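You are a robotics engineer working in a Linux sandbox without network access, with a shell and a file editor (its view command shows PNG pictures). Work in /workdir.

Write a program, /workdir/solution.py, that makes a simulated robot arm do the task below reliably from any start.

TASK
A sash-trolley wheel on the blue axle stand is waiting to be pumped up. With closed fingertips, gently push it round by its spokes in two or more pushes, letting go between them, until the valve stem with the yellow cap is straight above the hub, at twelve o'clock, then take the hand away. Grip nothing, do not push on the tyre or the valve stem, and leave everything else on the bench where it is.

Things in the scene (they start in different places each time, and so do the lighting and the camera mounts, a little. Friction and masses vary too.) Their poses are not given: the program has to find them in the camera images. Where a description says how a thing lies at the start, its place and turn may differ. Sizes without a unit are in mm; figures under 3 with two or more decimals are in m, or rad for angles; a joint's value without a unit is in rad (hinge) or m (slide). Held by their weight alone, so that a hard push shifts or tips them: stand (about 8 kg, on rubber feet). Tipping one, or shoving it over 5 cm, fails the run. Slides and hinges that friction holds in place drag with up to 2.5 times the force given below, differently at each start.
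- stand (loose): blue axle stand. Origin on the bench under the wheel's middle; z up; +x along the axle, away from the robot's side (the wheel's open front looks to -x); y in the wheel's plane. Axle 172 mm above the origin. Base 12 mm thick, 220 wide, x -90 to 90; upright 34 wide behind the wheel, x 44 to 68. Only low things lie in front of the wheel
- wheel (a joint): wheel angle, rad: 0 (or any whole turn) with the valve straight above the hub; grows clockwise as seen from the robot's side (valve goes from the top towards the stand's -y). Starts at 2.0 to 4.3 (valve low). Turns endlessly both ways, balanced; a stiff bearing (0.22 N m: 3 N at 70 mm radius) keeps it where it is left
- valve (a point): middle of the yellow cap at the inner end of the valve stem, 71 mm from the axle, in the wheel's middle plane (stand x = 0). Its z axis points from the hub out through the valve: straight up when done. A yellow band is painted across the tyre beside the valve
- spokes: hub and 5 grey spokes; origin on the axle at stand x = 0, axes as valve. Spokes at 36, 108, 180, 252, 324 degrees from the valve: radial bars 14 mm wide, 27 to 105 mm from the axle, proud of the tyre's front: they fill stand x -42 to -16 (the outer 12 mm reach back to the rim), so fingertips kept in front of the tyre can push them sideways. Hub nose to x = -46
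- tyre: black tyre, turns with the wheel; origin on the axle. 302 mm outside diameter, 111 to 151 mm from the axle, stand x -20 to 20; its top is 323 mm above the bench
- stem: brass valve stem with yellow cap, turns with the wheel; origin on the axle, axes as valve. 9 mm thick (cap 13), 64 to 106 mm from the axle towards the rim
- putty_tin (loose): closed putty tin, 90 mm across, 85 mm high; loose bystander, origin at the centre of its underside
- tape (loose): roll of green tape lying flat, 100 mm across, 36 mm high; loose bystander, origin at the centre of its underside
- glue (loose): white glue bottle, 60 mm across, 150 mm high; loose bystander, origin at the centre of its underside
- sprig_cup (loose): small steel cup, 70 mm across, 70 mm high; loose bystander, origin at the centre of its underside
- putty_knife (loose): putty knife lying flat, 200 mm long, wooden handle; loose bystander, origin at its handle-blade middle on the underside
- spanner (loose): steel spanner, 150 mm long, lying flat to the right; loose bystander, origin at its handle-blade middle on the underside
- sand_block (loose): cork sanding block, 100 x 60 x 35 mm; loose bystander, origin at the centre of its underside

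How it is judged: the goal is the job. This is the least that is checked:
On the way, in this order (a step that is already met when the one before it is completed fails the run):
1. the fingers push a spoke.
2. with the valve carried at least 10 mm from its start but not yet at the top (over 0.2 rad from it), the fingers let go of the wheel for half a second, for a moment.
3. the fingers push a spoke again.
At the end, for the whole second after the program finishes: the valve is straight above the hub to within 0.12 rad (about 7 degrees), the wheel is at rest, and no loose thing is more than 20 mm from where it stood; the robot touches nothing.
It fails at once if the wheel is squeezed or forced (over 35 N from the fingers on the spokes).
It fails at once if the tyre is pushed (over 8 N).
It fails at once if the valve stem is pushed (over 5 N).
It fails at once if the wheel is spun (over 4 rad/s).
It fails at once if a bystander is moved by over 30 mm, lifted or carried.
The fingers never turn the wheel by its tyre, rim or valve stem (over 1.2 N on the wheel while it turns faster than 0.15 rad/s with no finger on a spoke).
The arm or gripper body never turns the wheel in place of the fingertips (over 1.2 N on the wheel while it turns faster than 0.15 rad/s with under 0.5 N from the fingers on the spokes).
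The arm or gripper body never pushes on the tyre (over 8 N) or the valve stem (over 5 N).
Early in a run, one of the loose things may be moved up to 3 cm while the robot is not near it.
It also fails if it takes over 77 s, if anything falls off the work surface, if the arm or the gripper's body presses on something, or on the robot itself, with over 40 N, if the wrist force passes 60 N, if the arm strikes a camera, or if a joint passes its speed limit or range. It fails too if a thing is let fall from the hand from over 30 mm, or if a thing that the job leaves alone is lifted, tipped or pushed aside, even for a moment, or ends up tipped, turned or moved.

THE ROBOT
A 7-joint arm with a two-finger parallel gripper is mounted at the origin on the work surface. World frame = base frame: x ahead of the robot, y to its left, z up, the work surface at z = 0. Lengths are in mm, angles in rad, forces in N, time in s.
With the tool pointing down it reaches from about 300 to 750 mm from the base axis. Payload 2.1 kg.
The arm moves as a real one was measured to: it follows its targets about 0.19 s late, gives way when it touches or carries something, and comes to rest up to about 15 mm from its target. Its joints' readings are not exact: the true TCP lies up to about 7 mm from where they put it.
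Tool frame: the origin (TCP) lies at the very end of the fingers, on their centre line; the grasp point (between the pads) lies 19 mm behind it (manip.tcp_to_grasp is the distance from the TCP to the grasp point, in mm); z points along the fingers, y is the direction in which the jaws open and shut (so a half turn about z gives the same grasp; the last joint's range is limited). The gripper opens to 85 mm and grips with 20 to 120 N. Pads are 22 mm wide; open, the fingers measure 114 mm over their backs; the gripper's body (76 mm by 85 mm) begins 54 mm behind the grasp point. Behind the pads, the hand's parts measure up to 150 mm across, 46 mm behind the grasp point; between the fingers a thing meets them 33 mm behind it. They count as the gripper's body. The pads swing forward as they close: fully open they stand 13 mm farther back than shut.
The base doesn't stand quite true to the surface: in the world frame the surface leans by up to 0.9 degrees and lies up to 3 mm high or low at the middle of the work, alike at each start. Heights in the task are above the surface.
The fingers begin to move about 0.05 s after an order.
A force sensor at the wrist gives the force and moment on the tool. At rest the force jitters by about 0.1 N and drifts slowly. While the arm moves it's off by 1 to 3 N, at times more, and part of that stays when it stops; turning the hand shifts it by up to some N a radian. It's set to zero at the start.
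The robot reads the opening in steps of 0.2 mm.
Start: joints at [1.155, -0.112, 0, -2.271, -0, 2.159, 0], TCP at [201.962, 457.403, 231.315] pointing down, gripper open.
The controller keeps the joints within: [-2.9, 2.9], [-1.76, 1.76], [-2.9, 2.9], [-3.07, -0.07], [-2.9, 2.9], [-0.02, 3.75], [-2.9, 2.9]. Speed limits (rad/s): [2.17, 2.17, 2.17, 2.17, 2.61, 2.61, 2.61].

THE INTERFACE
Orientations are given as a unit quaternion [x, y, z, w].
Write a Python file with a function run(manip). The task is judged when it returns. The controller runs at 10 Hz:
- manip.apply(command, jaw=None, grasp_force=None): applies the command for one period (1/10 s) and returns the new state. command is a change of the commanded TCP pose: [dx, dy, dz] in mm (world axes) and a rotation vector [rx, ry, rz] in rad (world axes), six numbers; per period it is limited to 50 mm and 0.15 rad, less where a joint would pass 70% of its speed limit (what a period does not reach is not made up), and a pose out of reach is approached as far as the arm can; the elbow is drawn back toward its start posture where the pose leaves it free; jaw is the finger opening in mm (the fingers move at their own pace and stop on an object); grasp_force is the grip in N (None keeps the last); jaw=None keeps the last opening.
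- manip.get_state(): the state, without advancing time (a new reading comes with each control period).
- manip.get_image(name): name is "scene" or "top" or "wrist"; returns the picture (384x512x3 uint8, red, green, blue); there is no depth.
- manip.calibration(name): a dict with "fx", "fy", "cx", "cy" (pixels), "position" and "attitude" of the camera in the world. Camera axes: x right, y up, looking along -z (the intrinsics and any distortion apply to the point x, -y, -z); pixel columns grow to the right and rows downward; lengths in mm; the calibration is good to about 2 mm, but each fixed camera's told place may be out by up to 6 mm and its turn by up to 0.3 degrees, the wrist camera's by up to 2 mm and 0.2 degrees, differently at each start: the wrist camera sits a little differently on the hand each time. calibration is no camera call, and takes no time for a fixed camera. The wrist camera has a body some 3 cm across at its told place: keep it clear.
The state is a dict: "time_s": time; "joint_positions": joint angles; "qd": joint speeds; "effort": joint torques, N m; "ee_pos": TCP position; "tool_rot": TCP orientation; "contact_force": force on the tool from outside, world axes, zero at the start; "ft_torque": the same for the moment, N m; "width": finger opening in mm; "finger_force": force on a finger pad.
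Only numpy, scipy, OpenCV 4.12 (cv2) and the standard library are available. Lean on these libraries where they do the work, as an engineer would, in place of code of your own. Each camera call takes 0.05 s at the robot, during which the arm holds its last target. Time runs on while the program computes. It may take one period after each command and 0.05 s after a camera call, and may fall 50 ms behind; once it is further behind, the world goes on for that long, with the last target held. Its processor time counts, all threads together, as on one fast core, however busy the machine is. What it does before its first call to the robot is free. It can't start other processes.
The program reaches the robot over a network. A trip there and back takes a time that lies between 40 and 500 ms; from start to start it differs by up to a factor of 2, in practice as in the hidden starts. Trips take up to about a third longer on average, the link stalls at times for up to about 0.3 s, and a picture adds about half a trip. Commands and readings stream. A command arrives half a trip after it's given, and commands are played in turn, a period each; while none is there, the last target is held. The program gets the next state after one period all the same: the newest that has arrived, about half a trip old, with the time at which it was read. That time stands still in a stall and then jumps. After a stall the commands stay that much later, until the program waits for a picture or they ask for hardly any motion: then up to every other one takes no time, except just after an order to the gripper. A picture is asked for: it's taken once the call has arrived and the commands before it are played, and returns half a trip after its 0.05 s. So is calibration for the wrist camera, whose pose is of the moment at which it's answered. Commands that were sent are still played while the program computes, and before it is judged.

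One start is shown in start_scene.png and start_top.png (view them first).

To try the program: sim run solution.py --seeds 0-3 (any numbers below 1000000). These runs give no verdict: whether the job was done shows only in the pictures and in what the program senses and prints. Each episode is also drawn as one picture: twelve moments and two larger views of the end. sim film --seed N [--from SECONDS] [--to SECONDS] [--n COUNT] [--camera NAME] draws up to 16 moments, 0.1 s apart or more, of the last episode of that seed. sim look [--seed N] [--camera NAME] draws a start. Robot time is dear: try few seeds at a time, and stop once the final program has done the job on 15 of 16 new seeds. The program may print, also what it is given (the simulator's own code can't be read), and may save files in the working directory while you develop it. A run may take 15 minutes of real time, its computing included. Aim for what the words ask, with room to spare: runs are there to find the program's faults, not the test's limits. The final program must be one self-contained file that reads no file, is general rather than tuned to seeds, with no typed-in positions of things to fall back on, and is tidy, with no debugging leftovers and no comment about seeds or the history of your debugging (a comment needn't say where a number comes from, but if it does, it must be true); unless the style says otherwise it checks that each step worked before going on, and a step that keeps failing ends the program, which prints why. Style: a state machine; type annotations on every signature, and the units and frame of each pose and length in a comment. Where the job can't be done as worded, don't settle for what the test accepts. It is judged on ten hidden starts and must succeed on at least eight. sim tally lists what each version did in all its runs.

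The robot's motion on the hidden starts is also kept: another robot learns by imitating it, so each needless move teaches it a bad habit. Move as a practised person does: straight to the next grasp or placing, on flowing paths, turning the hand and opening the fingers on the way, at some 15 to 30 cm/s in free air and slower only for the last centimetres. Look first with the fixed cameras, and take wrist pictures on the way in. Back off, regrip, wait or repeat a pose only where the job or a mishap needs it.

View /workdir/start_scene.png

View /workdir/start_top.png

```bash
cd /workdir; ls -la; sim --help; sim run --help; sim look --help; sim film --help; nproc; python3 -V
```

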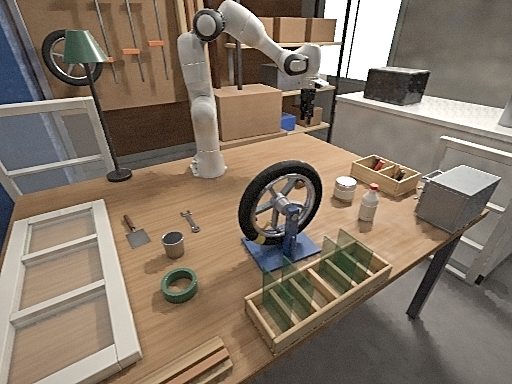

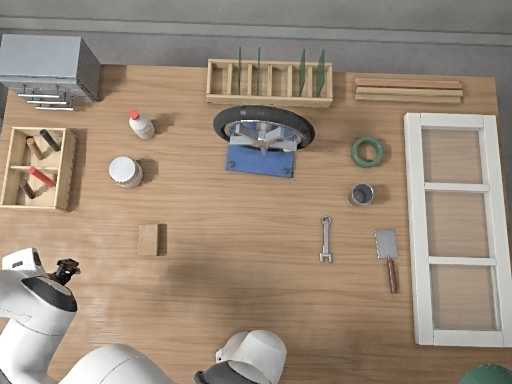

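```text
total 612
drwxr-xr-x  3 agent agent   4096 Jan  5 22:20 .
drwxr-xr-x 23 root  root    4096 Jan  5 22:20 ..
drwxr-xr-x  2 agent agent   4096 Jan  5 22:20 pics
-rw-r--r--  1 agent agent 344173 Jan  1  1970 start_scene.png
-rw-r--r--  1 agent agent 264599 Jan  1  1970 start_top.png
usage: sim [-h] {run,look,film,tally} ...

positional arguments:
  {run,look,film,tally}

options:
  -h, --help            show this help message and exit
usage: sim run [-h] [--seeds SEEDS] [--film] program

positional arguments:
  program

options:
  -h, --help     show this help message and exit
  --seeds SEEDS
  --film
usage: sim look [-h] [--seed SEED] [--camera CAMERA]

options:
  -h, --help       show this help message and exit
  --seed SEED
  --camera CAMERA
usage: sim film [-h] [--seed SEED] [--from START] [--to STOP] [--n N]
                [--camera CAMERA]

options:
  -h, --help       show this help message and exit
  --seed SEED
  --from START
  --to STOP
  --n N
  --camera CAMERA
4
Python 3.13.15
```

```bash
cd /workdir; mkdir -p d; cat > cap.py <<'E'
import numpy as np, cv2, pickle, time
def run(manip):
    s=manip.get_state(); print(s)
    out={'s':s}
    for n in ('scene','top','wrist'):
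        out[n]=(manip.get_image(n),manip.calibration(n)); print(n,out[n][1],manip.get_state()['time_s'])
    print(manip.tcp_to_grasp,[a for a in dir(manip) if not a.startswith('_')])
    pickle.dump(out,open('d/cap_%d.pkl'%time.time_ns(),'wb'))
E
sim run cap.py --seeds 0-5; ls d pics; sim tally
```

```text
seed 0: ran (1.87 s)
  peaks (forces smoothed over 0.04 s; joint_speed as a share of its limit): {'wrist_N': 0.03, 'joint_speed': 0.0}
  printed:
    {'time_s': 0.0, 'joint_positions': array([ 1.15499776e+00, -1.11831331e-01, -2.55224957e-06, -2.27020091e+00,
           -2.09468163e-07,  2.15927382e+00,  3.79867004e-06]), 'qd': array([-0.00144664, -0.00122507, -0.00142583, -0.00015176,  0.00051901,
            0.00290867,  0.00021856]), 'effort': array([ 6.16040332e-02, -2.58813043e+01, -4.36228636e-02,  2.23834327e+01,
            5.83615674e-01,  2.43417288e+00,  2.53945539e-02]), 'ee_pos': array([202.08469924, 457.67561911, 231.70874022]), 'tool_rot': array([ 8.37832318e-01,  5.45927471e-01,  3.78766936e-04, -2.46870684e-04]), 'contact_force': array([0., 0., 0.]), 'ft_torque': array([-0.00262878, -0.0017004 , -0.00395411]), 'finger_force': 0.0, 'width': 85.43199999999999}
    scene {'fx': 261.40128653145786, 'fy': 261.40128653145786, 'cx': 256.0204852885654, 'cy': 195.5267142079556, 'position': array([1179.0631155 , -437.58671705,  659.73064049]), 'attitude': array([0.41254534, 0.22682086, 0.42246046, 0.77452295])} 0.1167
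    top {'fx': 390.72413308205773, 'fy': 390.72413308205773, 'cx': 253.56452288286172, 'cy': 189.60772664159407, 'position': array([ 255.43821401,   -4.68647151, 1236.37346971]), 'attitude': array([-0.07621904,  0.08177178,  0.71098336, -0.69426702])} 0.2667
    wrist {'fx': 383.86033048839363, 'fy': 383.86033048839363, 'cx': 256.908312610893, 'cy': 195.7085379015524, 'position': array([179.19499157, 379.93593788, 373.44103285]), 'attitude': array([-0.03226485, -0.15283563,  0.96649143,  0.20370214])} 0.525
    18.700000000000003 ['PlanningError', 'apply', 'calibration', 'get_image', 'get_state', 'tcp_to_grasp']
seed 1: ran (2.02 s)
  peaks (forces smoothed over 0.04 s; joint_speed as a share of its limit): {'wrist_N': 0.03, 'joint_speed': 0.0}
  printed:
    {'time_s': 0.0, 'joint_positions': array([ 1.15500028e+00, -1.11829023e-01, -6.06382868e-06, -2.27020342e+00,
            5.01836778e-07,  2.15928048e+00, -1.17834704e-06]), 'qd': array([-0.00124842, -0.00072168,  0.00116026,  0.00102087,  0.00068915,
            0.00187979,  0.0006069 ]), 'effort': array([ 6.21392238e-02, -2.58773220e+01, -4.17084140e-02,  2.23881732e+01,
            5.87163080e-01,  2.43570238e+00,  2.53322014e-02]), 'ee_pos': array([202.08521757, 457.6760125 , 231.70703662]), 'tool_rot': array([ 8.37831332e-01,  5.45928983e-01,  3.79272569e-04, -2.47785600e-04]), 'contact_force': array([0., 0., 0.]), 'ft_torque': array([ 0.00390195, -0.00892749,  0.00264129]), 'finger_force': 0.0, 'width': 85.43199999999999}
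    scene {'fx': 261.40128653145786, 'fy': 261.40128653145786, 'cx': 256.0204852885654, 'cy': 195.5267142079556, 'position': array([1181.84600678, -459.28626749,  621.51617688]), 'attitude': array([0.43122596, 0.22738136, 0.40929864, 0.77124349])} 0.15
    top {'fx': 390.72413308205773, 'fy': 390.72413308205773, 'cx': 253.56452288286172, 'cy': 189.60772664159407, 'position': array([ 237.93797196,    6.04296095, 1257.3581941 ]), 'attitude': array([-0.08098228,  0.08244366,  0.71595722, -0.68851301])} 0.3667
    wrist {'fx': 383.86033048839363, 'fy': 383.86033048839363, 'cx': 256.908312610893, 'cy': 195.7085379015524, 'position': array([179.19637473, 379.93517849, 373.44108023]), 'attitude': array([-0.03226493, -0.15283573,  0.9664914 ,  0.20370219])} 0.675
    18.700000000000003 ['PlanningError', 'apply', 'calibration', 'get_image', 'get_state', 'tcp_to_grasp']
seed 2: ran (1.9 s)
  peaks (forces smoothed over 0.04 s; joint_speed as a share of its limit): {'wrist_N': 0.03, 'joint_speed': 0.0}
  printed:
    {'time_s': 0.0, 'joint_positions': array([ 1.15500367e+00, -1.11828937e-01, -4.44435095e-06, -2.27020115e+00,
           -2.23769021e-06,  2.15928250e+00,  4.99751362e-07]), 'qd': array([ 0.00075381, -0.00018086,  0.00050907, -0.00113994,  0.00052182,
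            0.00118816,  0.0001879 ]), 'effort': array([ 6.15321905e-02, -2.58809773e+01, -4.76603159e-02,  2.23833893e+01,
            5.84706675e-01,  2.43444316e+00,  2.10870381e-02]), 'ee_pos': array([202.08402339, 457.67820343, 231.70820215]), 'tool_rot': array([ 8.37830010e-01,  5.45931010e-01,  3.81705021e-04, -2.47904251e-04]), 'contact_force': array([0., 0., 0.]), 'ft_torque': array([ 0.00098269,  0.00512678, -0.00279224]), 'finger_force': 0.0, 'width': 85.43199999999999}
    scene {'fx': 261.40128653145786, 'fy': 261.40128653145786, 'cx': 256.0204852885654, 'cy': 195.5267142079556, 'position': array([1198.36751603, -431.53618807,  645.44903371]), 'attitude': array([0.40799392, 0.23875515, 0.42093727, 0.77417618])} 0.2167
    top {'fx': 390.72413308205773, 'fy': 390.72413308205773, 'cx': 253.56452288286172, 'cy': 189.60772664159407, 'position': array([ 249.36880916,   23.03740662, 1262.53777176]), 'attitude': array([-0.07306354,  0.08799876,  0.73551467, -0.66778447])} 0.3667
    wrist {'fx': 383.86033048839363, 'fy': 383.86033048839363, 'cx': 256.908312610893, 'cy': 195.7085379015524, 'position': array([179.20095722, 379.9336612 , 373.43957292]), 'attitude': array([-0.03226487, -0.15283564,  0.9664914 ,  0.20370226])} 0.575
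    18.700000000000003 ['PlanningError', 'apply', 'calibration', 'get_image', 'get_state', 'tcp_to_grasp']
seed 3: ran (1.97 s)
  peaks (forces smoothed over 0.04 s; joint_speed as a share of its limit): {'wrist_N': 0.03, 'joint_speed': 0.0}
  printed:
    {'time_s': 0.0, 'joint_positions': array([ 1.15500123e+00, -1.11829390e-01, -6.95931748e-06, -2.27020143e+00,
            3.89080184e-06,  2.15927915e+00,  1.29374939e-06]), 'qd': array([ 4.62675710e-05,  8.66638167e-05, -5.70739411e-04, -8.24344803e-04,
           -1.34878515e-04,  2.61524229e-05,  1.11329010e-05]), 'effort': array([  0.06557529, -25.87927672,  -0.04558119,  22.3797524 ,
             0.58460314,   2.4367546 ,   0.02616333]), 'ee_pos': array([202.08481576, 457.67674536, 231.70800365]), 'tool_rot': array([ 8.37832504e-01,  5.45927184e-01,  3.78904907e-04, -2.49289117e-04]), 'contact_force': array([0., 0., 0.]), 'ft_torque': array([-0.00259692, -0.00361019, -0.00552061]), 'finger_force': 0.0, 'width': 85.43199999999999}
    scene {'fx': 261.40128653145786, 'fy': 261.40128653145786, 'cx': 256.0204852885654, 'cy': 195.5267142079556, 'position': array([1197.591714  , -446.96697668,  646.83933126]), 'attitude': array([0.41196852, 0.2319433 , 0.42121406, 0.77399158])} 0.1417
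    top {'fx': 390.72413308205773, 'fy': 390.72413308205773, 'cx': 253.56452288286172, 'cy': 189.60772664159407, 'position': array([ 262.39879483,    6.24640228, 1263.56985882]), 'attitude': array([ 0.06961713, -0.06918955, -0.69550061,  0.71179011])} 0.3333
    wrist {'fx': 383.86033048839363, 'fy': 383.86033048839363, 'cx': 256.908312610893, 'cy': 195.7085379015524, 'position': array([179.19669962, 379.93486194, 373.44125203]), 'attitude': array([-0.03226486, -0.15283569,  0.96649144,  0.20370205])} 0.6333
    18.700000000000003 ['PlanningError', 'apply', 'calibration', 'get_image', 'get_state', 'tcp_to_grasp']
seed 4: ran (1.99 s)
  peaks (forces smoothed over 0.04 s; joint_speed as a share of its limit): {'wrist_N': 0.03, 'joint_speed': 0.0}
  printed:
    {'time_s': 0.0, 'joint_positions': array([ 1.15500087e+00, -1.11828917e-01, -5.15539208e-06, -2.27019941e+00,
            1.02709112e-06,  2.15927898e+00, -4.17045981e-06]), 'qd': array([-4.83065262e-04, -1.26562493e-03, -9.25531981e-04,  1.67924811e-04,
            3.84989401e-04,  5.79374356e-04,  7.61843201e-06]), 'effort': array([ 6.29613176e-02, -2.58842002e+01, -4.70364585e-02,  2.23841196e+01,
            5.82791532e-01,  2.43968581e+00,  2.01223200e-02]), 'ee_pos': array([202.08496628, 457.6775109 , 231.70866771]), 'tool_rot': array([ 8.37830186e-01,  5.45930741e-01,  3.80186551e-04, -2.48581052e-04]), 'contact_force': array([0., 0., 0.]), 'ft_torque': array([ 0.01025407, -0.0073649 ,  0.0110117 ]), 'finger_force': 0.0, 'width': 85.43199999999999}
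    scene {'fx': 261.40128653145786, 'fy': 261.40128653145786, 'cx': 256.0204852885654, 'cy': 195.5267142079556, 'position': array([1195.16292709, -421.88747413,  646.29317515]), 'attitude': array([0.42053132, 0.2405916 , 0.41985924, 0.76745509])} 0.1583
    top {'fx': 390.72413308205773, 'fy': 390.72413308205773, 'cx': 253.56452288286172, 'cy': 189.60772664159407, 'position': array([ 238.99498724,   -7.03428838, 1260.84445565]), 'attitude': array([ 0.08125825, -0.08250077, -0.67213285,  0.73131946])} 0.3333
    wrist {'fx': 383.86033048839363, 'fy': 383.86033048839363, 'cx': 256.908312610893, 'cy': 195.7085379015524, 'position': array([179.19529196, 379.93562698, 373.44122756]), 'attitude': array([-0.03226486, -0.15283563,  0.96649144,  0.20370208])} 0.625
    18.700000000000003 ['PlanningError', 'apply', 'calibration', 'get_image', 'get_state', 'tcp_to_grasp']
seed 5: ran (2.18 s)
  peaks (forces smoothed over 0.04 s; joint_speed as a share of its limit): {'wrist_N': 0.03, 'joint_speed': 0.0}
  printed:
    {'time_s': 0.0, 'joint_positions': array([ 1.15500142e+00, -1.11831587e-01, -5.81012729e-06, -2.27020527e+00,
            1.50542589e-06,  2.15927581e+00, -4.93310680e-06]), 'qd': array([-0.000756  , -0.00186523,  0.00010895, -0.00017289,  0.0004626 ,
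           -0.00085868, -0.00077827]), 'effort': array([  0.06462234, -25.88516746,  -0.04338659,  22.37791935,
             0.58207291,   2.43345415,   0.02701968]), 'ee_pos': array([202.08367426, 457.67468856, 231.70706675]), 'tool_rot': array([ 8.37830080e-01,  5.45930905e-01,  3.77396737e-04, -2.47044115e-04]), 'contact_force': array([0., 0., 0.]), 'ft_torque': array([-0.00086659,  0.00231958,  0.00371831]), 'finger_force': 0.0, 'width': 85.43199999999999}
    scene {'fx': 261.40128653145786, 'fy': 261.40128653145786, 'cx': 256.0204852885654, 'cy': 195.5267142079556, 'position': array([1185.39090539, -449.89664947,  645.69405947]), 'attitude': array([0.42252913, 0.22410625, 0.42132947, 0.77053683])} 0.1167
    top {'fx': 390.72413308205773, 'fy': 390.72413308205773, 'cx': 253.56452288286172, 'cy': 189.60772664159407, 'position': array([ 247.88878927,   17.81901548, 1248.32904614]), 'attitude': array([-0.07248878,  0.08349804,  0.73744547, -0.66629396])} 0.5
    wrist {'fx': 383.86033048839363, 'fy': 383.86033048839363, 'cx': 256.908312610893, 'cy': 195.7085379015524, 'position': array([179.20020993, 379.93402629, 373.43971202]), 'attitude': array([-0.03226486, -0.15283577,  0.96649139,  0.20370222])} 0.8333
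    18.700000000000003 ['PlanningError', 'apply', 'calibration', 'get_image', 'get_state', 'tcp_to_grasp']
6 run
d:
cap_1799187869374326695.pkl
cap_1799187869391571734.pkl
cap_1799187869422325152.pkl
cap_1799187869426665471.pkl
cap_1799187873090199473.pkl
cap_1799187873102554282.pkl

pics:
version 1, cap.py: 6 runs, on seeds 0-5; peak wrist force 0 N, highest fall 0 mm, largest shift of a thing to be left alone 0 mm
The program as it stands hasn't run.
```

```bash
cd /workdir; cat > v.py <<'E'
import pickle,glob,cv2,numpy as np
D=[pickle.load(open(f,'rb')) for f in sorted(glob.glob('d/cap*'))]
def mont(L,n): return np.vstack([np.hstack(L[i:i+n]) for i in range(0,len(L),n)])[...,::-1]
cv2.imwrite('a.png',mont([d['top'][0] for d in D],3))
cv2.imwrite('b.png',mont([cv2.resize(d['top'][0][70:210,170:350],None,fx=3.5,fy=3.5,interpolation=cv2.INTER_CUBIC) for d in D],3))
cv2.imwrite('c.png',mont([cv2.resize(d['scene'][0][130:300,190:370],None,fx=3.5,fy=3.5,interpolation=cv2.INTER_CUBIC) for d in D],3))
cv2.imwrite('e.png',mont([d['wrist'][0] for d in D[:2]],2))
E
python3 v.py
```

View /workdir/a.png

View /workdir/b.png

View /workdir/c.png

View /workdir/e.png

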